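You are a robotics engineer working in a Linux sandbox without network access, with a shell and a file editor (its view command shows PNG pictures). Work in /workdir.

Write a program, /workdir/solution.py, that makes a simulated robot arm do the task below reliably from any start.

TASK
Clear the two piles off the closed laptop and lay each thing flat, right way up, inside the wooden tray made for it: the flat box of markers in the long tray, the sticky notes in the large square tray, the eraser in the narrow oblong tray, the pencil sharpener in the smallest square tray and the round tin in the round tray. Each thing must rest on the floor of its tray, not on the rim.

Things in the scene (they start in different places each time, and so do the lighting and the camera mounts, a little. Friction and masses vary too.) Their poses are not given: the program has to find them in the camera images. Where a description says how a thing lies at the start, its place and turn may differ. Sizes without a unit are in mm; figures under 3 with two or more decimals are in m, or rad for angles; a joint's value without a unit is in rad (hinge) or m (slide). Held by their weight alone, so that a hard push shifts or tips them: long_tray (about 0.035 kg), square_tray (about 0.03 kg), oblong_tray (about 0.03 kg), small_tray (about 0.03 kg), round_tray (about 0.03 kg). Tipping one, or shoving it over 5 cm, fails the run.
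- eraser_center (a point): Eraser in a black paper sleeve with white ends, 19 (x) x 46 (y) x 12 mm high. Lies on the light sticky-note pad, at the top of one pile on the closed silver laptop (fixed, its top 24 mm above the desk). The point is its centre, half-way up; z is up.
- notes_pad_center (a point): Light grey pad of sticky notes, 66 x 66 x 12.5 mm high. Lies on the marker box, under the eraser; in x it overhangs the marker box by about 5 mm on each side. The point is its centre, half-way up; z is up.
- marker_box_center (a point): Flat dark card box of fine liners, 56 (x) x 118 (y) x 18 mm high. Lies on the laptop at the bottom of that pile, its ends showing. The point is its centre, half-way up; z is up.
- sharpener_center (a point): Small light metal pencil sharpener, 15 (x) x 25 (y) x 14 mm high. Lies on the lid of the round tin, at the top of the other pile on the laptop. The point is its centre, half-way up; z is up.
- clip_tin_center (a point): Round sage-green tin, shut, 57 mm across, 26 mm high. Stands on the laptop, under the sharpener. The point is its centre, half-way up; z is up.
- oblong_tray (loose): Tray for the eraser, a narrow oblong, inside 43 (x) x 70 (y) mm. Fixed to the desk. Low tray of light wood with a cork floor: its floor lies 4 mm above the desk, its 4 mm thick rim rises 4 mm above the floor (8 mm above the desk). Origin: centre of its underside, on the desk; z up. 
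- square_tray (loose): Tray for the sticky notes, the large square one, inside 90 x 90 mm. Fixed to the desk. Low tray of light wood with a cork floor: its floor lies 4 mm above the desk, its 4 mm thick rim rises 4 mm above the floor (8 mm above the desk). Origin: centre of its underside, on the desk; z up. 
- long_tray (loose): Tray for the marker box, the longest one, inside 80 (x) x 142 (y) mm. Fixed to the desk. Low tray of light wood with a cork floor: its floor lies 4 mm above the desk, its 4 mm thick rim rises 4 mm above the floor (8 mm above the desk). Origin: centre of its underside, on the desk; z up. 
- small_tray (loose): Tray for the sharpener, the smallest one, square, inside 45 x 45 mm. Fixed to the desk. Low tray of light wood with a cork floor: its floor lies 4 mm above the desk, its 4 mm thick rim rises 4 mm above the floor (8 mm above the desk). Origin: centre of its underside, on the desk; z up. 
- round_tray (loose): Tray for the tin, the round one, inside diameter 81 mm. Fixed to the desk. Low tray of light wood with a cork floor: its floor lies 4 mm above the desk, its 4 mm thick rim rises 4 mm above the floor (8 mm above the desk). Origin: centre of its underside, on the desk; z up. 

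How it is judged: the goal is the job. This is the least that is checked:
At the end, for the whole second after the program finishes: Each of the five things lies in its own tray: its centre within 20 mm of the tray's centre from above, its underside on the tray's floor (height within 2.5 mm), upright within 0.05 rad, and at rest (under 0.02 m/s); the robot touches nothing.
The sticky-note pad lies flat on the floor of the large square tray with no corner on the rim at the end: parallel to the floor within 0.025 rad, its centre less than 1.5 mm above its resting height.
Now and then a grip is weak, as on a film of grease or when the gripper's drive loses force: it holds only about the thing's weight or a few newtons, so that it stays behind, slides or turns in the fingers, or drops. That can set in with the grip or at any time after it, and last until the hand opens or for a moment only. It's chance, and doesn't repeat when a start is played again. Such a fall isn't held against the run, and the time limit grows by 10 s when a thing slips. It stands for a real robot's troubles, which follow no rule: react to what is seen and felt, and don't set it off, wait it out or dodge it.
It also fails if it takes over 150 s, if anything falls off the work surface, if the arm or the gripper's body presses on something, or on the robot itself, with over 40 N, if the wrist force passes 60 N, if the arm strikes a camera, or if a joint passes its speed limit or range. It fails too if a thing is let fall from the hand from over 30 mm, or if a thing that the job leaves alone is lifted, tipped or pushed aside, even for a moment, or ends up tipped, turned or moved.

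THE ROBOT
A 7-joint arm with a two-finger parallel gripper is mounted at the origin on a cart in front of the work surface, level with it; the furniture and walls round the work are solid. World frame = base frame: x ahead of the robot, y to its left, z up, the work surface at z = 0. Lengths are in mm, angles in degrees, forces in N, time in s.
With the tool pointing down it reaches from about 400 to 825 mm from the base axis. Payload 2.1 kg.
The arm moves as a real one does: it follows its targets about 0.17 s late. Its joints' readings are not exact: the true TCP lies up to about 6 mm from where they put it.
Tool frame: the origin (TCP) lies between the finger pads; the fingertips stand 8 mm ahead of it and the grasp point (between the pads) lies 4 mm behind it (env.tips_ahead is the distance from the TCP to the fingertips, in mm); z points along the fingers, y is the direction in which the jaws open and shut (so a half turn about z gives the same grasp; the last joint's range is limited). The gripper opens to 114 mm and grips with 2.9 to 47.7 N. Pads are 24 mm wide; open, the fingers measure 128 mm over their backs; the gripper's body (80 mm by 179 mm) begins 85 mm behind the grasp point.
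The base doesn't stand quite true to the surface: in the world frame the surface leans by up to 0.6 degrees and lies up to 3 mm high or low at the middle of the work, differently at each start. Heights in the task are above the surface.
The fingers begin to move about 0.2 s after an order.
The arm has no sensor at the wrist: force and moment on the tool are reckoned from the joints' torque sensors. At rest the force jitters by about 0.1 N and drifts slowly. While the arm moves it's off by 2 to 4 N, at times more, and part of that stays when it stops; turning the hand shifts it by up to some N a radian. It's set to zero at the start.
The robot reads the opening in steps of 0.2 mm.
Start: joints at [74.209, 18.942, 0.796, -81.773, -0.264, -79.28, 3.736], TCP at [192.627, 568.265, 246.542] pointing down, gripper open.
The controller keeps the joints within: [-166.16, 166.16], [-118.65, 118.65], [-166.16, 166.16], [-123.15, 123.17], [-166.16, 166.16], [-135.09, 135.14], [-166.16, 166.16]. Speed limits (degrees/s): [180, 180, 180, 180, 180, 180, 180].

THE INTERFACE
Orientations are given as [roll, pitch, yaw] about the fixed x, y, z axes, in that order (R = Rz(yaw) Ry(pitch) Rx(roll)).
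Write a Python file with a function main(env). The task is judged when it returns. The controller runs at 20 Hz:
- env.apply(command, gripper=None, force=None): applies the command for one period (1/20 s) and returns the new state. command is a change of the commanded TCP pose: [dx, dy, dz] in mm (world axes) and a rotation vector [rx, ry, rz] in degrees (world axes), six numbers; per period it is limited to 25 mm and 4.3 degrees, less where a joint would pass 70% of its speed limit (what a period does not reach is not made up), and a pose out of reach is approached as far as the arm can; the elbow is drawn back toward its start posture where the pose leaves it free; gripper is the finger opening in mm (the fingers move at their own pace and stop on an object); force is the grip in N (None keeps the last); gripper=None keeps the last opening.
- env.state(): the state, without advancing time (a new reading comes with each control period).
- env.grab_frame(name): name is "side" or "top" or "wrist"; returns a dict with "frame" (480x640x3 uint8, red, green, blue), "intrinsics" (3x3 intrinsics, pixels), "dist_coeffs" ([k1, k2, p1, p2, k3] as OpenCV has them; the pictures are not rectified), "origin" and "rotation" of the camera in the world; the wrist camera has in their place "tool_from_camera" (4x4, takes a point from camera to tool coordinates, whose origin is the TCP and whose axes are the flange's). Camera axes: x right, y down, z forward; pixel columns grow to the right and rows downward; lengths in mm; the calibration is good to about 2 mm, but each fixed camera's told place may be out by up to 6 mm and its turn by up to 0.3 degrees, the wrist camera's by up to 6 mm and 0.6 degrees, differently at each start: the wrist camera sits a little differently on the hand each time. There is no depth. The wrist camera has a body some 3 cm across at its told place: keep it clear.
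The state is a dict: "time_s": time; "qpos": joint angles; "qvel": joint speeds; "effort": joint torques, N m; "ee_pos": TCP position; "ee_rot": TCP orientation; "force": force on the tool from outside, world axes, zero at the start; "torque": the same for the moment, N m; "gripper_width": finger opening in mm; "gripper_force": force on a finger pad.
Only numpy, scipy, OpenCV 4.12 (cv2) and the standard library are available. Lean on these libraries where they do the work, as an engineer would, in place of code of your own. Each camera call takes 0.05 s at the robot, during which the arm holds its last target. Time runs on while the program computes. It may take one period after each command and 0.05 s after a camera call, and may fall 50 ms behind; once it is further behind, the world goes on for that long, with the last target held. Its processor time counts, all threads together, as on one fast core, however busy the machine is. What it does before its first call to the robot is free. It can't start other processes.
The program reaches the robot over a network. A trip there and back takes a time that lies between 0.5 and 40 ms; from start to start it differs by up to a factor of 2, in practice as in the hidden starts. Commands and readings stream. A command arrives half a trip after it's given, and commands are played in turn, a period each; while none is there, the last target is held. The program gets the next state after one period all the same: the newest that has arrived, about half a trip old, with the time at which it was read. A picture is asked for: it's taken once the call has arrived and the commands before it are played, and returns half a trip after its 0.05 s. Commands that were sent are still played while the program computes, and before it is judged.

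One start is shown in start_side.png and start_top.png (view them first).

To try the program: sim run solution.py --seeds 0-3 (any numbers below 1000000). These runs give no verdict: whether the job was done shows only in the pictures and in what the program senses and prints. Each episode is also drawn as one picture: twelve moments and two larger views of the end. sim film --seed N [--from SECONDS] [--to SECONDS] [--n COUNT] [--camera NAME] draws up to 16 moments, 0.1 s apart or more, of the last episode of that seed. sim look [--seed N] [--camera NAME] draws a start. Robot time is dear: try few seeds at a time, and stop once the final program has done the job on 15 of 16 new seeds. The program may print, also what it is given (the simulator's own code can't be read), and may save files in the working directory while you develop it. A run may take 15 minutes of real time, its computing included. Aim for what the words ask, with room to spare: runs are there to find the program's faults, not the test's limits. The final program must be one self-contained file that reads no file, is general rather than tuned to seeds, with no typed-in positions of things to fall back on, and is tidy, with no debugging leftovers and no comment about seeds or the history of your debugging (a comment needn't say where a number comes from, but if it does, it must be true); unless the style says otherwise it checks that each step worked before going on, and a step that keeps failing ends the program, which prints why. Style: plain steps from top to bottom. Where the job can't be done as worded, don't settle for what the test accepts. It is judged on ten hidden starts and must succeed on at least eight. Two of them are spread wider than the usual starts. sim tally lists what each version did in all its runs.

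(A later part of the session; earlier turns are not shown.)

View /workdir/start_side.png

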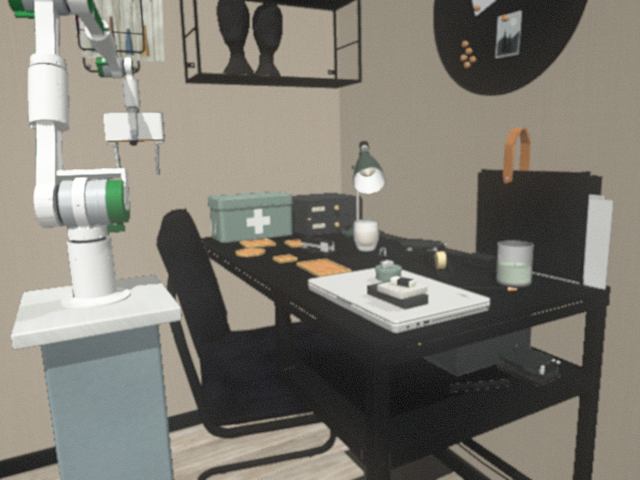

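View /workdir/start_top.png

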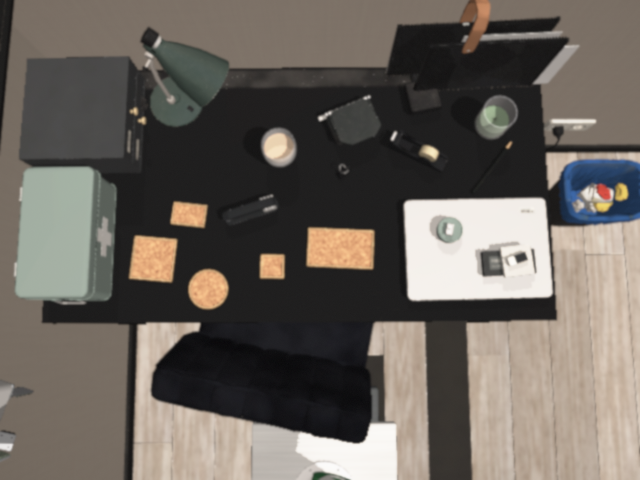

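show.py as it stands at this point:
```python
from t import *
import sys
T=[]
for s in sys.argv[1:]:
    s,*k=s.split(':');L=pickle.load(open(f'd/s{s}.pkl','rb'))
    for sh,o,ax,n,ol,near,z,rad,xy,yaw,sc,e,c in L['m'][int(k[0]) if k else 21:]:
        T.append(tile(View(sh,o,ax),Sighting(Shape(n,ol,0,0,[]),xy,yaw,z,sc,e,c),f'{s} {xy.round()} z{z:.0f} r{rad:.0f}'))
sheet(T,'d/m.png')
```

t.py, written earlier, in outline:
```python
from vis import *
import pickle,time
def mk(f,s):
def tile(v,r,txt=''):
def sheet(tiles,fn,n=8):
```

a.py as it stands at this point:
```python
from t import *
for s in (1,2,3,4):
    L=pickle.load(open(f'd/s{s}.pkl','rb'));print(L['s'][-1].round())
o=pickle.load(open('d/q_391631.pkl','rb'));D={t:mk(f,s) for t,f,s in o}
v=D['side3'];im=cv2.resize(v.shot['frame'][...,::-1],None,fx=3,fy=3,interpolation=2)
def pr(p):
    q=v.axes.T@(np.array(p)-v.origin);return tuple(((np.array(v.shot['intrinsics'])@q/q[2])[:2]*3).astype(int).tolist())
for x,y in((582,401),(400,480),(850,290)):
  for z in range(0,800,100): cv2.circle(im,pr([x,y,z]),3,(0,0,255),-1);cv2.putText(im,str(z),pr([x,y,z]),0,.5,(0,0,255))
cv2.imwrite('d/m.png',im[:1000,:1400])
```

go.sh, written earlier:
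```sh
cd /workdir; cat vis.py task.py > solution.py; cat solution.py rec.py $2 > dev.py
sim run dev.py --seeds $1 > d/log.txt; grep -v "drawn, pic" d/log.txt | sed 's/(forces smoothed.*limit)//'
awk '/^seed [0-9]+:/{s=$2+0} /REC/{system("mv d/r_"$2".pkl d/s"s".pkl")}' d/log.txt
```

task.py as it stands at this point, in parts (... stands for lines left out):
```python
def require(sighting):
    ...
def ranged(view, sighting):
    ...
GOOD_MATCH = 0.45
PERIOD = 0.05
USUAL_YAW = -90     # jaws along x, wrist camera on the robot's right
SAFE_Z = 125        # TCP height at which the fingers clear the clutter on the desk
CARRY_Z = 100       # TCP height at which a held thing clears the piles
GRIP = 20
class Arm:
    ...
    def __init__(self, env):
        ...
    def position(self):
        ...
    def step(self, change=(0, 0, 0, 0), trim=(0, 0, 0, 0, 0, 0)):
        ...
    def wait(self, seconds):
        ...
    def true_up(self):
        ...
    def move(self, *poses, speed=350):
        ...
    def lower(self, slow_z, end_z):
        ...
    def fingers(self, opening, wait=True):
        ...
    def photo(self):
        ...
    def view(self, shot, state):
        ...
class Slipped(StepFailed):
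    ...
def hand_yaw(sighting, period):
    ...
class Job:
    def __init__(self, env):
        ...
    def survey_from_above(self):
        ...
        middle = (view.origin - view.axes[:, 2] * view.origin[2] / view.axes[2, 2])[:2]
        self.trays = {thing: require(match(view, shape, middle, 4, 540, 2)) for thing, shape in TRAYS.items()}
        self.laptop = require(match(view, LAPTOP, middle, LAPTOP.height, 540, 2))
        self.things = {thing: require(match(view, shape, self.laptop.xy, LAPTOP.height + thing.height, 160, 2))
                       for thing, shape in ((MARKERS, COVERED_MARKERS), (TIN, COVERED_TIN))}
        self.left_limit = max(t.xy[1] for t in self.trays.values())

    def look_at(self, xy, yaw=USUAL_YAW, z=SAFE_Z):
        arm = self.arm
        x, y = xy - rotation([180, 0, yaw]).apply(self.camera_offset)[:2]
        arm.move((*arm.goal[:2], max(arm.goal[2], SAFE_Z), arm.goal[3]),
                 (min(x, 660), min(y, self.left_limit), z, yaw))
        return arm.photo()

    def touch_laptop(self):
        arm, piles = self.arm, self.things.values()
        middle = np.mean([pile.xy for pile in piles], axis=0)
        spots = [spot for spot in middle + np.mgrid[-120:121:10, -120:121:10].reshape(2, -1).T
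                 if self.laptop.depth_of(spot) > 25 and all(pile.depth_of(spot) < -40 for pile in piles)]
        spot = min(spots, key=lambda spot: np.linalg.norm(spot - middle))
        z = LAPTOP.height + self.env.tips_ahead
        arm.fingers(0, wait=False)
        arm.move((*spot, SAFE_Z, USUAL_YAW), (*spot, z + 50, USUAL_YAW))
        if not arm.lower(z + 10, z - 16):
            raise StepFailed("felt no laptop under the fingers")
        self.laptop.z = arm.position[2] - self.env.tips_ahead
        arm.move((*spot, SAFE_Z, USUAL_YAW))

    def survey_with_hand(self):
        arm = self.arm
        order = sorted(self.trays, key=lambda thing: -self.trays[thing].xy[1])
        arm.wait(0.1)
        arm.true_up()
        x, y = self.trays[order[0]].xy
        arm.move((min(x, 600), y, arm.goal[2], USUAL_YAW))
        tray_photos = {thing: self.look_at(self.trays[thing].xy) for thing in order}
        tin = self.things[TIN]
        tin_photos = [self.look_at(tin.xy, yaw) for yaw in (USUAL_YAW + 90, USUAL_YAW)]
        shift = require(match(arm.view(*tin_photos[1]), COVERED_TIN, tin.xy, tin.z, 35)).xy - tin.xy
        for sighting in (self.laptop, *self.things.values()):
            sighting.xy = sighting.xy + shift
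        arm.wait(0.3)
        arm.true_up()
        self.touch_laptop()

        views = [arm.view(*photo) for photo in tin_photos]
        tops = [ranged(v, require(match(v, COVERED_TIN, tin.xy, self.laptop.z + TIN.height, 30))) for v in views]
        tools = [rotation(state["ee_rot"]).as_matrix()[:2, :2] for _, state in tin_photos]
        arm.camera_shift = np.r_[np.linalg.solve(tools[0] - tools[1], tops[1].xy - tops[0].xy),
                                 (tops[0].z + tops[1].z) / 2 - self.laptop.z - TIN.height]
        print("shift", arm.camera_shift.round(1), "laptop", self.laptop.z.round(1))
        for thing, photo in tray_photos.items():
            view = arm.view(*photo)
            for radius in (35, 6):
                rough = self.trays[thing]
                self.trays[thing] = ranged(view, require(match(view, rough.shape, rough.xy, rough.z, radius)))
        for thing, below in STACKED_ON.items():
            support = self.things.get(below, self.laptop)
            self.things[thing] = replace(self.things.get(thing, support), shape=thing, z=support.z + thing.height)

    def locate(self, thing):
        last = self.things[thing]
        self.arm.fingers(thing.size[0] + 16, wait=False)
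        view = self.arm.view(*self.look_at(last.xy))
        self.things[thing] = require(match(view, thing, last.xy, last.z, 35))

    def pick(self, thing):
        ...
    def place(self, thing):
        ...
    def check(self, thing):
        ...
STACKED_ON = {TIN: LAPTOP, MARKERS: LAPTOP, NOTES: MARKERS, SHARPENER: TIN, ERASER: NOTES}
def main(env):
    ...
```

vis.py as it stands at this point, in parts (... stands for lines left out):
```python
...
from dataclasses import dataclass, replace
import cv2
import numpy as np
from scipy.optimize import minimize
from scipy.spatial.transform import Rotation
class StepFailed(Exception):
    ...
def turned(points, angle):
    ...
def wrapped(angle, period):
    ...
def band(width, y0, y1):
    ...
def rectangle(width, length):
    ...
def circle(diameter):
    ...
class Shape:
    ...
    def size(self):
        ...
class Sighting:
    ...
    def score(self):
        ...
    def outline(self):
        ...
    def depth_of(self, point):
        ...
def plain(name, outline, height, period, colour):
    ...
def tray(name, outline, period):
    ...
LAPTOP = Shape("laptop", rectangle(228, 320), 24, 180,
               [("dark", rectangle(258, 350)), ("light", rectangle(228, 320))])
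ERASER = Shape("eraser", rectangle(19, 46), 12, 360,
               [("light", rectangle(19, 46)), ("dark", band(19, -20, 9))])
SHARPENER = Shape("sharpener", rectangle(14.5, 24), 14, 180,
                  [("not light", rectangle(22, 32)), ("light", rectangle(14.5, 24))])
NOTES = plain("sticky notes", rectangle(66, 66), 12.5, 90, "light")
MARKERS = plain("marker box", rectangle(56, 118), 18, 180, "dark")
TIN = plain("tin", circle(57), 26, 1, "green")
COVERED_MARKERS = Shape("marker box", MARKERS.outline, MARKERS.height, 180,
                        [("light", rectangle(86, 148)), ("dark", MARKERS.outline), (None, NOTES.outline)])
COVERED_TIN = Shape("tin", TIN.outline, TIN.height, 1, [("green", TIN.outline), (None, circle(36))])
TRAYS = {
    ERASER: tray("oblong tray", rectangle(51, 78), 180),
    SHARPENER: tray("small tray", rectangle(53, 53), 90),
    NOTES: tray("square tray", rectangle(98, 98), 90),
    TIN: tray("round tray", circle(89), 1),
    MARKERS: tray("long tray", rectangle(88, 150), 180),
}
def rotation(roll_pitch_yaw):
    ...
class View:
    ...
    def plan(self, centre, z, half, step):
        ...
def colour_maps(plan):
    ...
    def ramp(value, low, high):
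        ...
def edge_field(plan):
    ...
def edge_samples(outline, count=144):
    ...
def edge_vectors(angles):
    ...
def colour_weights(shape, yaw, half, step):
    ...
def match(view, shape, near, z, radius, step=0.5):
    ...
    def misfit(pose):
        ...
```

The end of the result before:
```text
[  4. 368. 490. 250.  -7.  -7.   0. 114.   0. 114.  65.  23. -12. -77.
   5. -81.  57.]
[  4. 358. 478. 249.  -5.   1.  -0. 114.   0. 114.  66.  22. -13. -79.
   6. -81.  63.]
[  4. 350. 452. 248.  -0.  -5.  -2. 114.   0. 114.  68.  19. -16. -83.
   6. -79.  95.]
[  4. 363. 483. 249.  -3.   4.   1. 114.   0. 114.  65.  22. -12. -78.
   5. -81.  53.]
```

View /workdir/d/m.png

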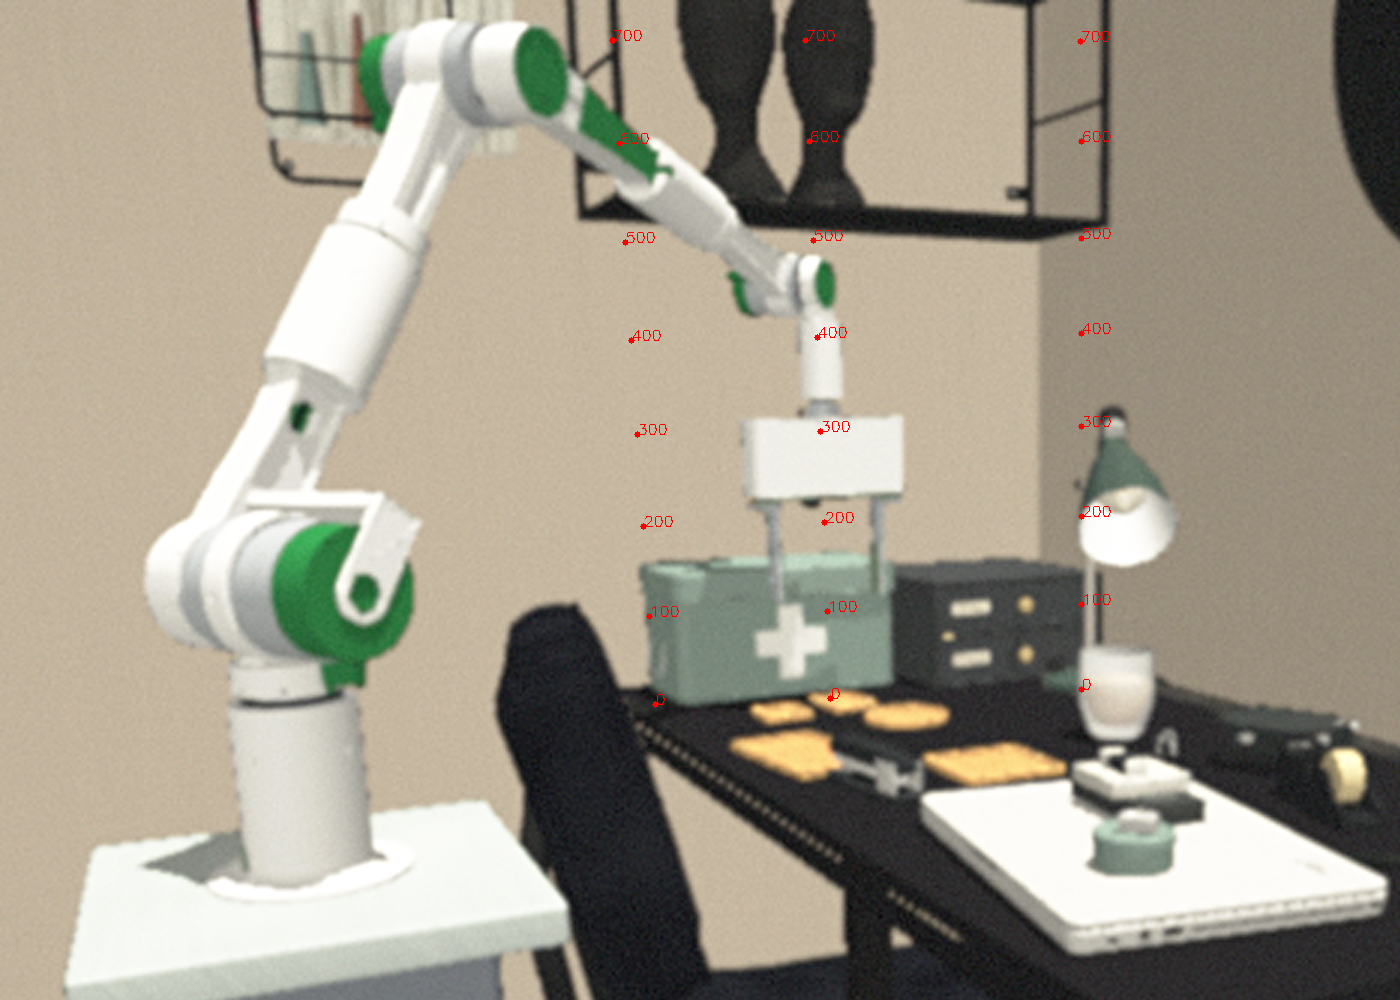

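```bash
cd /workdir; python3 - <<'E'
s=open('task.py').read()
s=s.replace('''        x, y = self.trays[order[0]].xy
        arm.move((min(x, 600), y, arm.goal[2], USUAL_YAW))
''','''        arm.move((480, 220, arm.goal[2], USUAL_YAW))
''')
open('task.py','w').write(s)
E
time bash go.sh 2-3; python3 show.py 2:7 3:7
```

View /workdir/d/m.png

```text
seed 2: ran (82.56 s, 3.5 s of it while the program computed)
  peaks : {'wrist_N': 15.53, 'joint_speed': 0.54}
  printed:
    shift [ 3.8 -2.2 -2.5] laptop 23.2
    eraser grip 18.6 20.0 [-0.3 -0.1 -0.5]
    !!! eraser it slipped out of the fingers [ 553. -214.   75.] 27.1917
    sharpener grip 14.9 20.0 [-0.4  0.2 -0.7]
      place True [ 0.  0. -2.] 39.3417
      check [ 0. -0.] [-0.9 -0.8] -0.0 0.85
    sticky notes grip 65.9 20.0 [-0.4 -0.1 -1. ]
      place True [ 0.   0.  -0.4] 51.8917
      check [ 0.2 -0.7] [-1.2 -0.2] -0.1 0.77
    marker box grip 55.9 20.0 [-0.1 -0.1 -1. ]
      place True [-0.   0.  -0.4] 66.125
      check [-0.3 -0. ] [-0.1 -0.7] -0.2 0.51
    tin grip 55.7 20.0 [-0.1 -0.1 -0.6]
      place True [ 0.4  0.1 -0.6] 78.9
      check [ 0.4 -1.2] [-1.1  0.4] 0.4 0.87
    REC 364144
seed 3: ran (87.93 s, 3.73 s of it while the program computed)
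  peaks : {'wrist_N': 12.97, 'joint_speed': 0.56}
  printed:
    shift [-0.1 -0.3  1.4] laptop 21.7
    eraser grip 18.6 20.0 [-0.3  0.  -0.8]
      place True [-0.1  0.1  0.1] 33.1417
      check [ 0.6 -0.3] [-0.2 -1.5] 0.6 0.76
    sharpener grip 14.9 20.0 [-0.7 -0.  -1.8]
      place True [-0.1  0.  -1. ] 45.525
      check [-0.1 -0.4] [-1.6  1.4] 0.3 0.82
    sticky notes grip 65.9 20.0 [-0.3 -0.  -0.6]
      place True [-0.1  0.   0.5] 58.2333
      check [-0.1 -0.5] [-0.6 -0.5] 0.0 0.88
    marker box grip 55.9 20.0 [-0.2  0.  -0.7]
      place True [-0.1  0.   2. ] 71.6583
      check [-0.1  4.8] [-0.6 -5.7] 0.0 0.64
    tin grip 55.5 20.0 [-0.2 -0.1 -1.1]
      place True [-0.1  0.  -0. ] 84.2083
      check [-0.1 -0.6] [-0.6 -0.1] -0.1 0.88
    REC 368080
2 run

real	1m8.731s
user	0m0.031s
sys	0m0.018s
```

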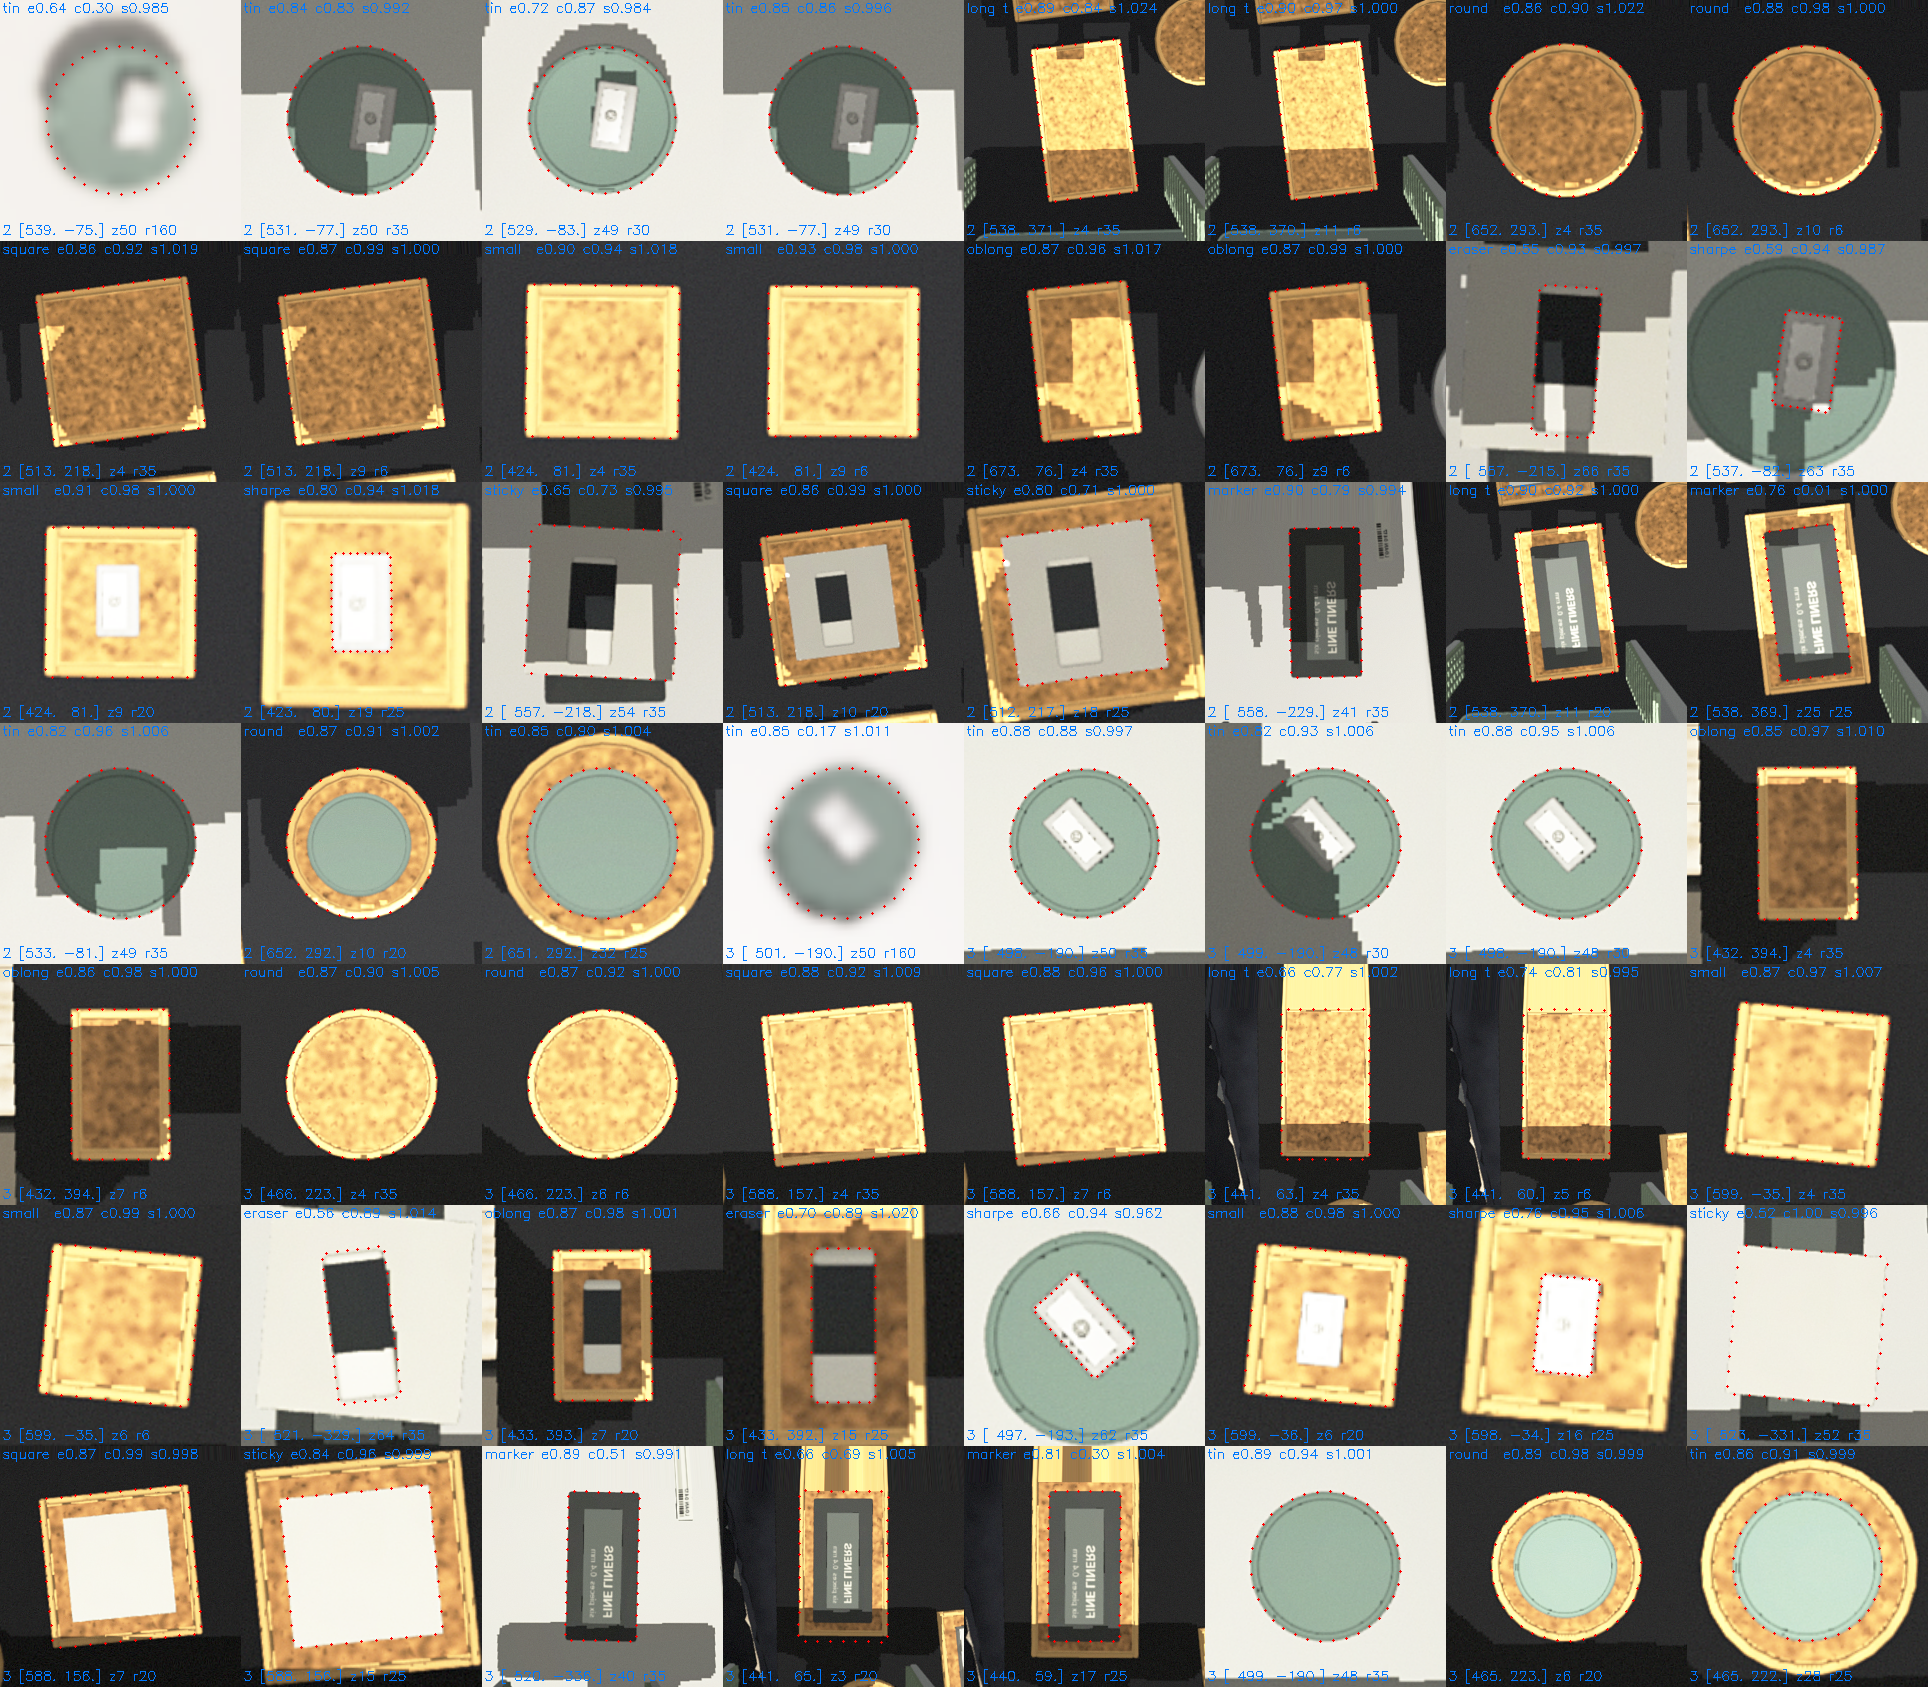

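```bash
cd /workdir; python3 - <<'E'
s=open('vis.py').read()
s=s.replace('''MARKERS = plain("marker box", rectangle(56, 118), 18, 180, "dark")''','''MARKERS = Shape("marker box", rectangle(56, 118), 18, 180,
                [("dark", rectangle(56, 118)), (None, rectangle(34, 94))])''')
open('vis.py','w').write(s)
s=open('task.py').read()
a=s.index('    def look_at');b=s.index('    def touch_laptop')
s=s[:a]+'''    def look_at(self, sighting, yaw=USUAL_YAW, z=SAFE_Z):
        """Photograph from as straight above as the camera's field and the furniture allow."""
        arm = self.arm
        offset = self.camera_offset - (max(0, sighting.shape.size.max() / 2 - 25), 0, 0)
        x, y = sighting.xy - rotation([180, 0, yaw]).apply(offset)[:2]
        arm.move((*arm.goal[:2], max(arm.goal[2], SAFE_Z), arm.goal[3]),
                 (min(x, 660), min(y, self.left_limit), z, yaw))
        return arm.photo()

'''+s[b:]
s=s.replace('self.look_at(self.trays[thing].xy)','self.look_at(self.trays[thing])').replace('self.look_at(tin.xy, yaw)','self.look_at(tin, yaw)')
s=s[:s.index('    def locate')]+'''    def support_z(self, thing, xy):
        """Height of whatever a thing at xy must be lying on."""
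        nearest = max([self.laptop, *self.trays.values()], key=lambda s: s.depth_of(xy))
        levels = [nearest.z - nearest.shape.height]
        levels += [t.z - RIM for t in self.trays.values() if t.depth_of(xy) > 0]
        levels += [s.z for s in (self.laptop, *self.things.values())
                   if s.shape not in (thing, ERASER, SHARPENER) and s.depth_of(xy) > 0]
        return max(levels)

    def locate(self, thing):
        last = self.things[thing]
        self.arm.fingers(thing.size[0] + 30, wait=False)
        view = self.arm.view(*self.look_at(last))
        self.things[thing] = require(match(view, thing, last.xy, last.z, 35))

    def search(self, thing):
        """Find a thing that got away somewhere near the hand."""
        arm = self.arm
        here = arm.position[:2]
        arm.move((*here, SAFE_Z, arm.goal[3]))
        arm.fingers(114, wait=False)
        levels = {self.things[thing].z, self.laptop.z + thing.height, self.trays[thing].z - 6 + thing.height}
        found = []
        for sideways in (10, 110, -90):
            centre = here + (0, sideways)
            arm.move((min(centre[0], 660), min(centre[1], self.left_limit), 150, USUAL_YAW))
            view = arm.view(*arm.photo())
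            for z in levels:
                seen = match(view, thing, centre, z, 110, 0.75)
                z = self.support_z(thing, seen.xy) + thing.height
                found.append(match(view, thing, seen.xy, z, 20))
            best = max(found, key=lambda s: s.score)
            if best.score > 0.62:
                break
        self.things[thing] = require(best)
        print("  found", best.xy.round(), round(best.z, 1), round(best.score, 2), "hand", here.round())

    def pick(self, thing):
        arm, seen = self.arm, self.things[thing]
        yaw = hand_yaw(seen, thing.period)
        z = seen.z - thing.height * GRIP_DEPTH + self.env.tips_ahead
        arm.fingers(thing.size[0] + 14, wait=False)
        arm.move((*seen.xy, CARRY_Z, yaw))
        arm.wait(0.2)
        if arm.lower(z + 4, z):
            print("  blocked", arm.position[2] - z)
            arm.move(arm.goal + (0, 0, 1.5, 0))
        arm.fingers(0)
        width = arm.state["gripper_width"]
        print(thing.name, "grip", round(width, 1), round(arm.state["gripper_force"], 1), (arm.position - np.r_[seen.xy, z]).round(1), round(seen.score, 2))
        if abs(width - thing.size[0]) > 3:
            arm.fingers(thing.size[0] + 14)
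            raise StepFailed(f"the fingers shut to {width:.1f} mm")
        arm.held_width = width
        arm.move((*seen.xy, CARRY_Z, yaw))

    def place(self, thing):
        arm, target = self.arm, self.trays[thing]
        yaw = hand_yaw(target, target.shape.period)
        z = target.z - RIM + thing.height * (1 - GRIP_DEPTH) + self.env.tips_ahead
        arm.move((min(target.xy[0], 620), target.xy[1], CARRY_Z, yaw), (*target.xy, CARRY_Z, yaw), (*target.xy, z + 40, yaw))
        touched = arm.lower(z + 6, z - 10)
        print("  place", touched, (arm.position - np.r_[target.xy, z]).round(1), arm.state["time_s"], end="")
        width, arm.held_width = arm.held_width, None
        arm.fingers(width + 5)
        arm.move((*target.xy, SAFE_Z, yaw))

    def check(self, thing):
        target = self.trays[thing]
        self.arm.fingers(100, wait=False)
        view = self.arm.view(*self.look_at(target))
        t = self.trays[thing] = require(match(view, target.shape, target.xy, target.z, 30))
        s = self.things[thing] = require(match(view, thing, t.xy, target.z - RIM + thing.height, 30))
        print("  check", (t.xy - target.xy).round(1), (s.xy - t.xy).round(1), round(wrapped(s.yaw - t.yaw, t.shape.period), 1), round(s.score, 2))
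        if min(t.depth_of(corner) for corner in s.outline) < RIM + 2:
            raise StepFailed("it is not clear of the tray's rim")


RIM = 4
GRIP_DEPTH = 0.75
STACKED_ON = {TIN: LAPTOP, MARKERS: LAPTOP, NOTES: MARKERS, SHARPENER: TIN, ERASER: NOTES}


def main(env):
    cv2.setNumThreads(1)
    job = Job(env)
    job.survey_from_above()
    job.survey_with_hand()
    for thing in reversed(STACKED_ON):
        for attempt in range(4):
            try:
                if attempt:
                    job.search(thing)
                job.locate(thing)
                job.pick(thing)
                job.place(thing)
                job.check(thing)
                break
            except StepFailed as e:
                print("!!!", thing.name, e, job.arm.position.round(), job.arm.state["time_s"])
        else:
            return
'''
open('task.py','w').write(s)
E
time bash go.sh 4-11
```

```text
seed 4: ran (85.39 s, 3.67 s of it while the program computed)
  peaks : {'wrist_N': 13.79, 'joint_speed': 0.6}
  printed:
    shift [-0.9 -0.2 -4.3] laptop 28.2
    eraser grip 18.6 20.0 [ 0.1  0.1 -0.6] 0.67
      place True [-0.   0.1  3.3] 30.9167  check [ 0.6 -0.4] [-0.8 -0.3] 0.1 0.69
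    sharpener grip 14.9 20.0 [-0.2  0.  -1.1] 0.79
      place True [0.1 0.  1.2] 44.2167  check [-0.  -0.1] [-0.3 -0.8] 0.7 0.83
    sticky notes grip 65.9 20.0 [ 0.  -0.1 -1. ] 0.7
      place True [0.1 0.1 1.9] 55.675  check [ 0.5 -0.4] [-0.4  0. ] 0.4 0.87
    marker box grip 55.9 20.0 [ 0.1 -0.  -1.1] 0.83
      place True [0.6 0.2 1.5] 68.55  check [0.2 0.3] [-1.  -0.5] 0.1 0.64
    tin grip 55.9 20.0 [-0.  -0.  -0.9] 0.85
      place True [0.2 0.1 1.9] 81.7833  check [ 0.1 -0.7] [-0.9  0.2] -0.0 0.83
    REC 390521
seed 5: ran (37.32 s, 6.76 s of it while the program computed)
  peaks : {'wrist_N': 10.37, 'joint_speed': 0.68}
  printed:
    shift [-4.7 -2.3 -0.6] laptop 21.8
    !!! eraser cannot see the eraser (best match 0.37) [ 384. -103.  126.] 24.2083
      found [ 282. -153.] 9.8 0.6 hand [ 384. -103.]
    !!! eraser the arm does not reach [269. -80. 125.] [ 301. -110.  139.] 33.3667
    !!! eraser the arm does not reach [ 301. -100.  150.] [ 331. -131.  163.] 34.6667
    !!! eraser the arm does not reach [ 331. -121.  150.] [ 364. -150.  164.] 36.0167
    REC 357193
seed 6: ran (87.82 s, 3.81 s of it while the program computed)
  peaks : {'wrist_N': 13.59, 'joint_speed': 0.62}
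  printed:
    shift [ 0.4 -1.9  5. ] laptop 26.8
    eraser grip 18.6 20.0 [ 0.1  0.2 -0.8] 0.7
      place True [0.  0.1 2.8] 30.7833  check [ 0.1 -0.6] [-1.3  0.6] -0.0 0.72
    sharpener grip 14.9 20.0 [-0.7  0.4 -1.2] 0.79
      place True [-0.   0.1  0.9] 45.4833  check [ 0.5 -0.6] [-0.7 -0.5] 0.4 0.83
    sticky notes grip 65.9 20.0 [-0.1  0.  -1. ] 0.74
      place True [0.  0.  1.5] 58.0333  check [ 0.1 -0.9] [-1.   0.3] 0.0 0.87
    marker box grip 55.9 20.0 [ 0.1 -0.1 -0.7] 0.85
      place True [ 0.  -0.   1.4] 70.075  check [ 0.1 -0.5] [-0.7  0.1] 0.0 0.75
    tin grip 55.3 20.0 [ 0.   0.  -0.9] 0.83
      place True [0.  0.1 1.1] 84.4667  check [ 0.3 -0. ] [-0.4 -0.6] 0.4 0.85
    REC 374652
seed 7: ran (91.04 s, 3.83 s of it while the program computed)
  peaks : {'wrist_N': 11.76, 'joint_speed': 0.58}
  printed:
    shift [0.3 1.3 2.3] laptop 22.9
    eraser grip 18.6 20.0 [-0.2  0.1 -1.2] 0.68
      place True [-0.1  0.   2.9] 32.0333  check [-0.5 -0.5] [-1.4 -1.2] 0.6 0.72
    sharpener grip 14.9 20.0 [-0.5  0.2 -1. ] 0.88
      place True [ 0.6  0.1 -0.1] 47.025  check [-0.2 -0.1] [-1.7 -1. ] -0.5 0.81
    sticky notes grip 65.9 20.0 [-0.3  0.  -1.2] 0.68
      place True [-0.  -0.   1.9] 60.6833  check [-0.7 -0.5] [-1.2 -0.3] 0.4 0.88
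    marker box grip 55.9 20.0 [-0.1  0.1 -1.1] 0.85
      place True [-0.1 -0.   1.6] 74.5  check [ 0.1 -0.9] [-1.  -0.4] 0.1 0.72
    tin grip 55.9 20.0 [-0.2 -0.  -1.2] 0.89
      place True [-0.1  0.   1.3] 87.4333  check [ 0.1 -1. ] [-2.1 -0.1] 0.1 0.88
    REC 375261
seed 8: stopped at 0.11 s: the program stopped with an error, or used up its computing time (0.11 s)
  peaks : {'wrist_N': 0.1, 'joint_speed': 0.0}
  printed:
    Traceback (most recent call last):
      File "/workdir/dev.py", line 533, in main
        try: _main(_Env(env))
             ~~~~~^^^^^^^^^^^
      File "/workdir/dev.py", line 501, in main
        job.survey_from_above()
        ~~~~~~~~~~~~~~~~~~~~~^^
      File "/workdir/dev.py", line 357, in survey_from_above
        self.things = {thing: require(match(view, shape, self.laptop.xy, LAPTOP.height + thing.height, 160, 2))
                              ~~~~~~~^^^^^^^^^^^^^^^^^^^^^^^^^^^^^^^^^^^^^^^^^^^^^^^^^^^^^^^^^^^^^^^^^^^^^^^^^^
      File "/workdir/dev.py", line 227, in require
        raise StepFailed(f"cannot see the {sighting.shape.name} (best match {sighting.score:.2f})")
    program.StepFailed: cannot see the tin (best match 0.43)
    REC 360620
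seed 9: ran (85.73 s, 3.7 s of it while the program computed)
  peaks : {'wrist_N': 13.94, 'joint_speed': 0.64}
  printed:
    shift [-0.9 -3.   3.9] laptop 24.7
    eraser grip 18.6 20.0 [ 0.1 -0.  -0.7] 0.59
      place True [0.1 0.2 5.2] 30.425  check [ 0.1 -0.6] [-0.9  0.5] -0.1 0.58
    sharpener grip 14.9 20.0 [-0.1 -0.  -2.2] 0.77
      place True [-0.2 -0.   2.1] 44.175  check [-1.5 -0.8] [-1.   0.4] -0.2 0.84
    sticky notes grip 65.9 20.0 [ 0.1 -0.1 -1.2] 0.79
      place True [-0.   0.1  3.1] 55.65  check [0.  0.1] [-0.9  0.1] -0.1 0.87
    marker box grip 55.9 20.0 [ 0.2 -0.1 -1.1] 0.75
      place True [0.1 0.  4.2] 67.9917  check [ 0.5 -0.5] [-1.   0.5] 0.0 0.61
    tin grip 55.5 20.0 [ 0.1 -0.1 -0.8] 0.81
      place True [0.1 0.1 3.4] 82.175  check [ 0.5 -0.3] [-0.7  0.2] 0.5 0.75
    REC 363873
seed 10: stopped at 0.11 s: the program stopped with an error, or used up its computing time (0.11 s)
  peaks : {'wrist_N': 0.16, 'joint_speed': 0.0}
  printed:
    Traceback (most recent call last):
      File "/workdir/dev.py", line 533, in main
        try: _main(_Env(env))
             ~~~~~^^^^^^^^^^^
      File "/workdir/dev.py", line 501, in main
        job.survey_from_above()
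        ~~~~~~~~~~~~~~~~~~~~~^^
      File "/workdir/dev.py", line 357, in survey_from_above
        self.things = {thing: require(match(view, shape, self.laptop.xy, LAPTOP.height + thing.height, 160, 2))
                              ~~~~~~~^^^^^^^^^^^^^^^^^^^^^^^^^^^^^^^^^^^^^^^^^^^^^^^^^^^^^^^^^^^^^^^^^^^^^^^^^^
      File "/workdir/dev.py", line 227, in require
        raise StepFailed(f"cannot see the {sighting.shape.name} (best match {sighting.score:.2f})")
    program.StepFailed: cannot see the tin (best match 0.39)
    REC 379040
seed 11: ran (56.06 s, 14.99 s of it while the program computed)
  peaks : {'wrist_N': 7.39, 'joint_speed': 0.62}
  printed:
    shift [ 4.7 -3.5 -1. ] laptop 23.2
    eraser grip 0.4 0.0 [-0.2  0.2 -1. ] 0.49
    !!! eraser the fingers shut to 0.4 mm [ 364. -462.   63.] 28.25
      found [ 360. -371.] 11.2 0.56 hand [ 364. -462.]
    !!! eraser cannot see the eraser (best match 0.40) [ 347. -298.  125.] 38.0417
      found [ 338. -315.] 11.2 0.45 hand [ 347. -298.]
    !!! eraser cannot see the eraser (best match 0.40) [ 326. -241.  125.] 47.1333
    !!! eraser cannot see the eraser (best match 0.43) [ 326. -330.  150.] 53.4583
    REC 352555
8 run

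real	2m26.982s
user	0m0.057s
sys	0m0.021s
```

```bash
cd /workdir; cat > a.py <<'E'
from t import *
T=[]
for s in (5,8,10,11,9,3):
    L=pickle.load(open(f'd/s{s}.pkl','rb'));sh,o,ax,n,ol,near,z,rad,xy,*_=L['m'][5]
    p=View(sh,o,ax).plan(xy,40,240,1);c=colour_maps(p);im=p[...,::-1].astype('u1').copy()
    for m in L['m'][5:8]:
        print(s,m[3],m[8].round(),np.round(m[9:],2))
        cv2.polylines(im,[np.int32(turned(m[4],m[9])+m[8]-xy+240)],True,(0,0,255))
    T+=[im,cv2.cvtColor(np.uint8(c['green']*127+128),8)]
sheet(T,'d/m.png',4)
E
python3 a.py
```

View /workdir/d/m.png

```text
5 laptop [ 542. -225.] [181.66   1.01   0.84   0.91]
5 marker box [ 398. -166.] [0.02 0.99 0.56 0.57]
5 tin [ 525. -142.] [-0.6   1.03  0.8   0.17]
8 laptop [ 510. -347.] [4.5  1.01 0.8  0.86]
8 marker box [ 494. -273.] [170.84   1.     0.51   0.63]
8 tin [ 494. -429.] [-13.29   1.05   0.71  -0.12]
10 laptop [ 518. -305.] [8.21 1.01 0.82 0.88]
10 marker box [ 507. -370.] [0.32 1.03 0.44 0.71]
10 tin [ 481. -240.] [-1.5   1.04  0.76 -0.36]
11 laptop [ 524. -316.] [182.79   1.01   0.79   0.88]
11 marker box [ 390. -457.] [2.24 0.95 0.49 0.67]
11 tin [ 508. -398.] [-5.33  1.05  0.52  0.36]
9 laptop [ 534. -221.] [178.69   1.01   0.81   0.87]
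9 marker box [ 498. -153.] [168.11   1.     0.53   0.65]
9 tin [ 542. -298.] [5.24 0.97 0.64 0.47]
3 laptop [ 514. -273.] [177.61   1.01   0.82   0.88]
3 marker box [ 522. -336.] [2.21 1.01 0.48 0.72]
3 tin [ 501. -190.] [2.19 1.01 0.85 0.17]
```

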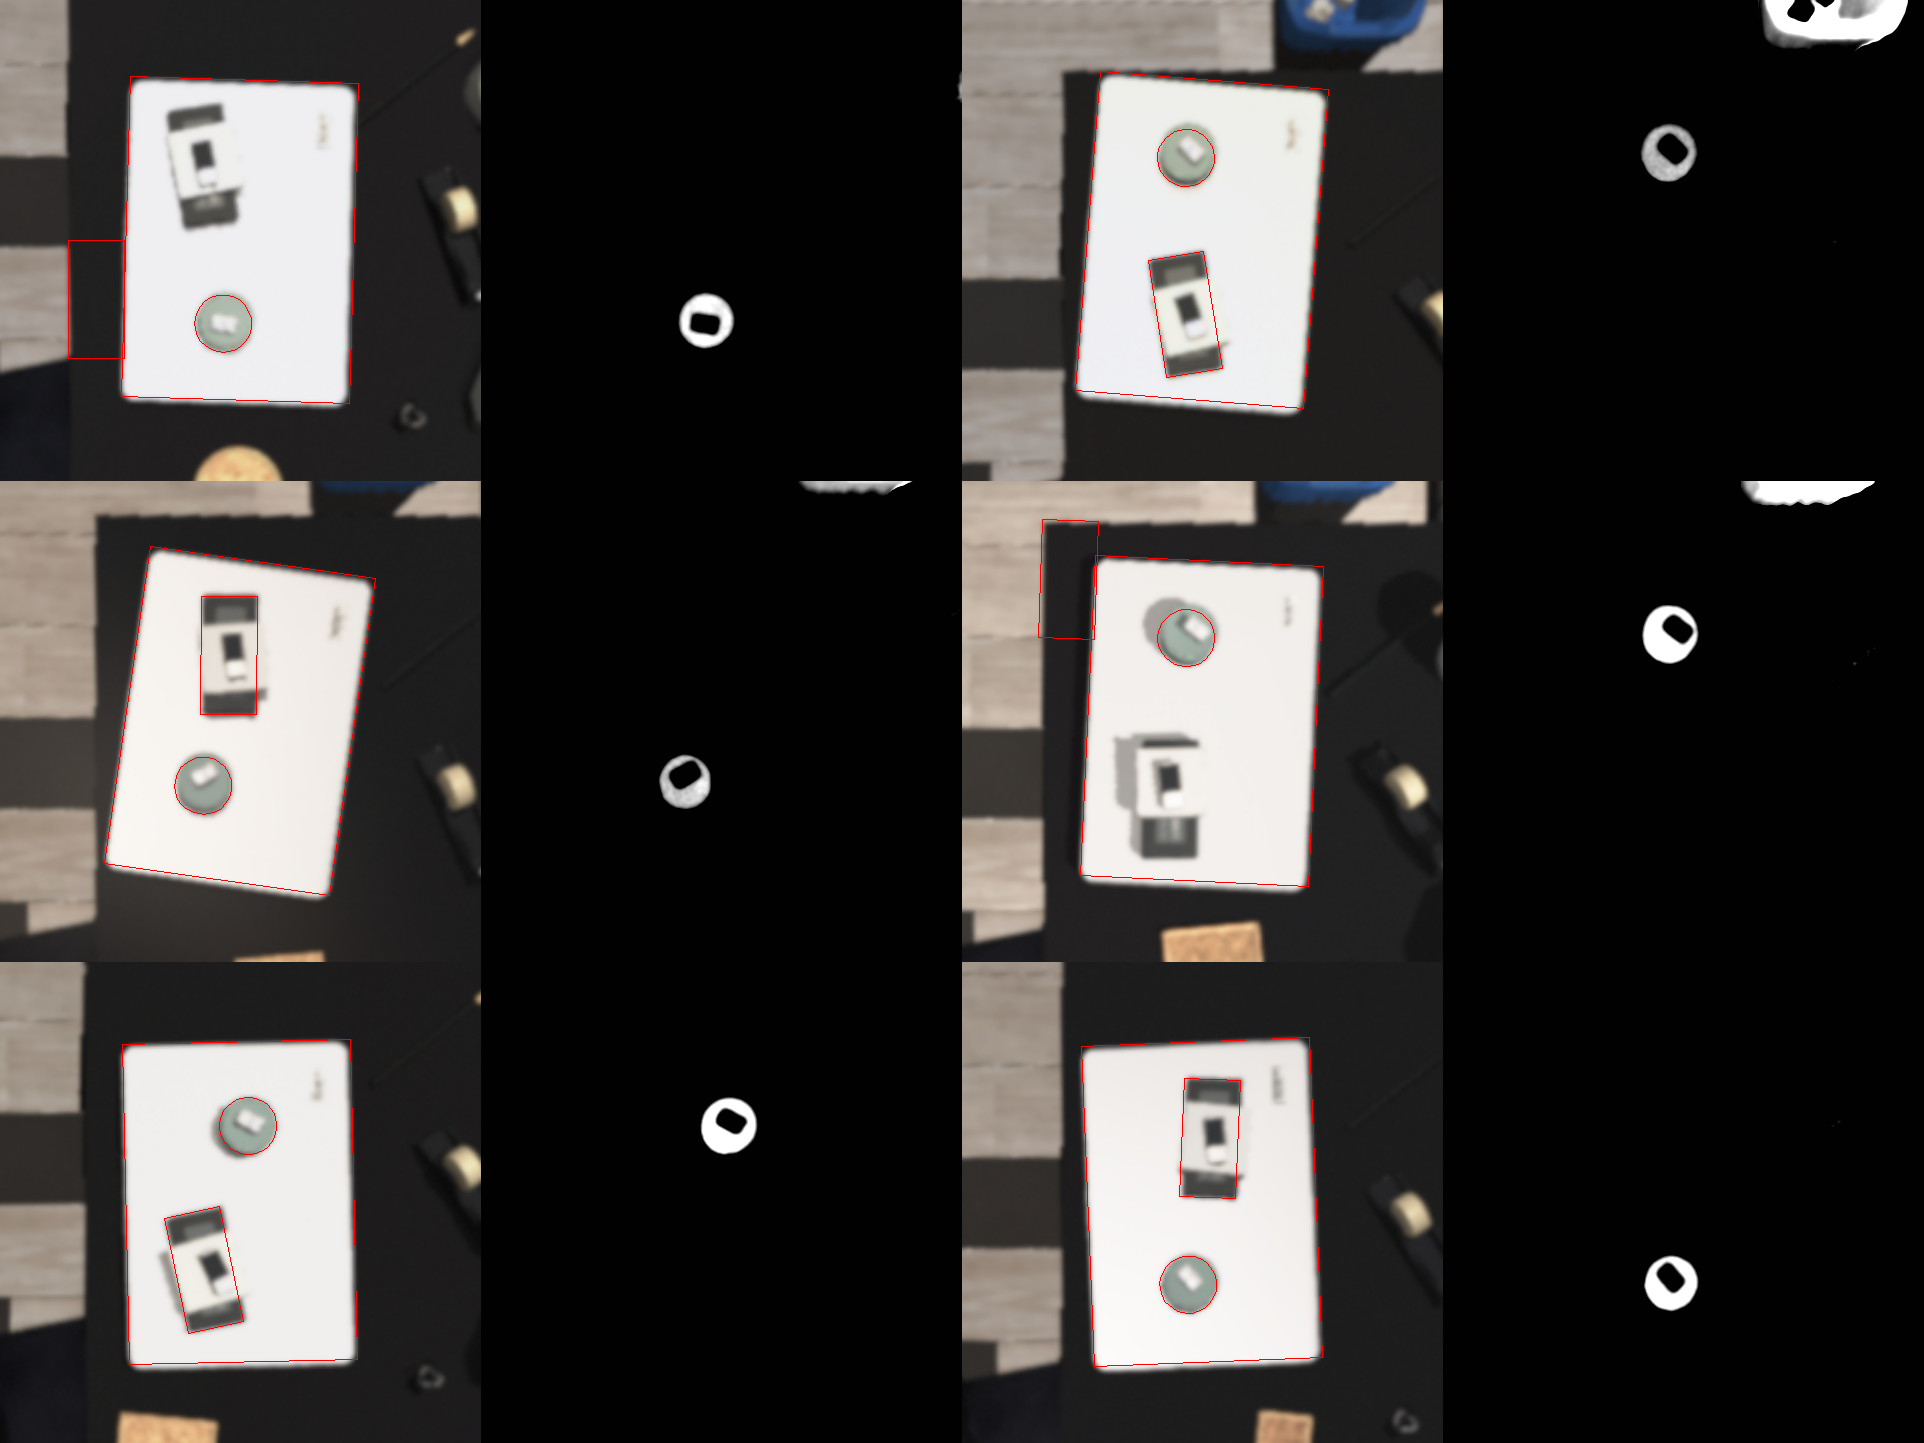

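```bash
cd /workdir; cat > a.py <<'E'
from t import *
np.set_printoptions(linewidth=220,suppress=True)
for s in (4,9,6):
    L=pickle.load(open(f'd/s{s}.pkl','rb'));S=np.array(L['s'])
    print([(m[3],m[8].round().tolist(),round(float(m[6]),1)) for m in L['m'] if m[7]==6])
    for i in np.where((S[1:,9]>0)&(S[:-1,9]==0)&(S[1:,7]>5))[0]:
        print(S[i-20:i+12,3].round(1));print((S[i-20:i+12,6]-S[i-20,6]).round(1))
        if s!=9:break
S=np.array(pickle.load(open('d/s2.pkl','rb'))['s']);print(S[(S[:,0]>26.2)&(S[:,0]<27.3)][:,[0,3,6,7,8]].round(2))
E
python3 a.py
cat > hook.py <<'E'

_H={'n':0,'t':0}
def _hook(s,g):
    st=s.e.state()
    if _H['t']:
        _H['t']+=1
        if _H['t']==8: _H['t']=0; return 0
        return g
    if st['gripper_force']>10 and st['gripper_width']>5:
        _H['n']+=1
        if _H['n']==42 and round(st['gripper_width']) not in _H: _H[round(st['gripper_width'])]=1;_H['t']=1;print('DROP');return st['gripper_width']+2
    else: _H['n']=0
    return g
E
bash go.sh 4 hook.py
```

```text
[('long tray', [612.0, 362.0], 8.7), ('oblong tray', [439.0, 332.0], 9.1), ('square tray', [456.0, 204.0], 9.2), ('small tray', [447.0, 99.0], 9.3), ('round tray', [599.0, 65.0], 8.4)]
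[29.2 28.  27.  26.2 25.4 24.8 24.1 23.5 22.9 22.2 21.6 21.  20.4 19.8 19.4 19.4 19.3 19.3 19.3 19.3 19.3 19.3 19.3 19.3 19.4 18.7 18.5 18.2 18.1 18.  18.  18.2]
[ 0.  -0.2  0.2  0.1  0.2  0.1  0.1 -0.  -0.5 -0.9 -1.  -1.2 -0.6 -0.5  2.7  6.6  9.5 11.8 10.9 10.2  9.1  8.4  7.1  6.1  5.1 -1.1  0.2 -0.5 -0.2 -0.2 -0.2 -0.3]
[('long tray', [636.0, 296.0], 1.2), ('round tray', [510.0, 261.0], 2.5), ('small tray', [455.0, 165.0], 3.0), ('oblong tray', [590.0, 134.0], 2.1), ('square tray', [451.0, 36.0], 3.9)]
[27.9 25.9 24.1 22.7 21.4 20.4 19.6 18.8 18.1 17.4 16.8 16.2 15.6 15.  14.5 14.4 14.4 14.4 14.4 14.4 14.4 14.4 14.4 14.4 14.4 13.8 13.6 13.4 13.4 13.3 13.3 13.2]
[ 0.   0.8  0.9  1.4  1.6  1.4  1.1  1.4  0.8  0.8  1.1  0.9  0.6  0.7  2.   6.3  9.  11.  10.5  9.7  9.3  8.8  8.1  7.5  6.8  0.8  1.3  1.5  1.4  1.5  1.2  1.2]
[22.7 21.7 20.8 20.1 19.4 18.7 18.1 17.4 16.8 16.2 15.6 15.  14.3 13.7 13.1 12.6 12.5 12.5 12.5 12.6 12.6 12.6 12.6 12.6 12.6 12.1 12.1 12.1 12.1 12.1 12.1 12.1]
[ 0.  -0.4 -0.7 -0.1  0.1  0.2 -0.2 -0.4 -0.4 -0.6 -0.2 -0.2  0.3  0.4  0.4  3.6  8.9 12.1 10.5  8.4  6.2  5.3  4.7  4.7  4.5  1.9  3.2  3.   2.2  1.7  1.5  1.3]
[24.5 23.3 22.3 21.4 20.6 20.  19.3 18.7 18.1 17.4 16.8 16.2 15.6 15.  14.4 14.2 14.2 14.1 14.1 14.2 14.2 14.2 14.2 14.2 14.2 13.6 13.6 13.5 13.5 13.4 13.4 13.3]
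[ 0.   0.2  0.2  0.1  0.3  0.1  0.1 -0.   0.1 -0.1 -0.3 -0.2  0.1 -0.   0.2  6.  11.2 14.9 14.4 13.7 12.9 11.7 10.4  9.5  8.6 -0.4  0.5  0.4  0.4  0.3  0.   0.2]
[24.5 23.1 21.8 20.8 20.  19.2 18.5 17.9 17.3 16.7 16.  15.4 14.8 14.2 13.9 13.9 13.9 13.9 13.9 13.9 13.9 13.9 13.9 13.9 13.9 13.3 13.1 13.1 13.  13.  13.  12.9]
[ 0.  -0.2 -0.5 -0.6 -0.3  0.2  0.5  0.1  0.2 -0.  -0.4 -0.2 -0.4 -0.2  1.1  4.1  6.4  8.3  8.2  7.9  7.5  7.3  6.6  6.2  6.2  0.3  1.   0.7  0.5  0.6  0.5  0.4]
[26.4 25.2 24.2 23.3 22.6 21.9 21.2 20.6 20.  19.4 18.7 18.1 17.5 16.9 16.5 16.5 16.4 16.4 16.4 16.4 16.4 16.4 16.5 16.5 16.5 16.  15.7 15.4 15.3 15.2 15.2 15.4]
[ 0.   0.5  0.5  0.7  0.5  0.5  0.2  0.2 -0.2 -0.2 -0.6 -0.8 -1.3 -0.6  2.   6.   8.9 11.2 10.7  9.9  9.2  8.3  6.9  6.   5.1  0.1  1.3  1.   0.8  0.2  0.3  0.3]
[('round tray', [474.0, 405.0], 10.5), ('small tray', [434.0, 215.0], 10.0), ('square tray', [596.0, 179.0], 8.6), ('oblong tray', [658.0, 53.0], 7.9), ('long tray', [454.0, 46.0], 9.5)]
[26.8 25.8 25.  24.3 23.6 22.9 22.3 21.7 21.1 20.5 19.9 19.2 18.6 18.  17.6 17.6 17.5 17.5 17.5 17.5 17.5 17.5 17.5 17.5 17.6 16.8 16.9 16.8 16.9 16.8 16.9 16.8]
[ 0.  -0.4  0.   0.1  0.1 -0.2 -0.6 -0.1 -0.5 -0.9 -0.8 -1.3 -0.8 -1.   1.1  4.1  6.7  7.9  7.8  7.4  7.1  6.7  6.6  6.4  6.  -1.1 -0.3 -1.2 -0.4 -1.1 -0.4 -0.9]
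[[26.24 64.87  0.79 35.09  0.  ]
 [26.29 64.55  0.42 35.09  0.  ]
 [26.34 64.3   0.18 35.09  0.  ]
 [26.39 64.11  0.26 35.09  0.  ]
 [26.44 63.99  0.3  35.09  0.  ]
 [26.49 63.93  0.14 35.09  0.  ]
 [26.54 63.87 -0.05 32.84  0.  ]
 [26.59 63.84  0.23 27.74  0.  ]
 [26.64 63.81  0.14 21.42  0.  ]
 [26.69 63.79  0.43 18.56 20.  ]
 [26.74 63.79  0.51 18.56 20.  ]
 [26.79 63.78  0.62 18.56 20.  ]
 [26.84 63.79  0.77 18.56 20.  ]
 [26.89 63.77  0.94 18.97  6.29]
 [26.94 63.73  0.29 18.97  1.25]
 [26.99 63.74  0.3  18.97  0.82]
 [27.04 63.85 -0.1  18.97  0.78]
 [27.09 65.27 -1.34 18.97  0.78]
 [27.14 69.05 -1.95 18.97  0.77]
 [27.19 74.58 -1.37 11.83  0.  ]
 [27.24 80.75 -1.89  4.08  0.  ]
 [27.29 86.52 -0.47  1.43  0.  ]]
seed 4: ran (65.13 s, 14.65 s of it while the program computed)
  peaks : {'wrist_N': 12.35, 'joint_speed': 0.6}
  printed:
    shift [-0.9 -0.2 -4.3] laptop 28.2
    eraser grip 18.6 20.0 [ 0.1  0.1 -0.6] 0.68
    DROP
    !!! eraser it slipped out of the fingers [439. 328. 101.] 28.6417
      found [354. 418.] 13.0 0.51 hand [439. 328.]
    eraser grip 0.4 0.0 [-1.9 -0.7 -1.7] 0.46
    !!! eraser the fingers shut to 0.4 mm [351. 423.  11.] 41.9417
      found [364. 291.] 13.0 0.49 hand [351. 423.]
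    !!! eraser cannot see the eraser (best match 0.44) [351. 363. 125.] 50.025
      found [349. 515.] 13.0 0.47 hand [351. 363.]
    eraser grip 0.4 4.1 [ 3.1 -4.7 -0.1] 0.53
    !!! eraser the fingers shut to 0.4 mm [375. 500.  12.] 63.825
    REC 390521
1 run
```

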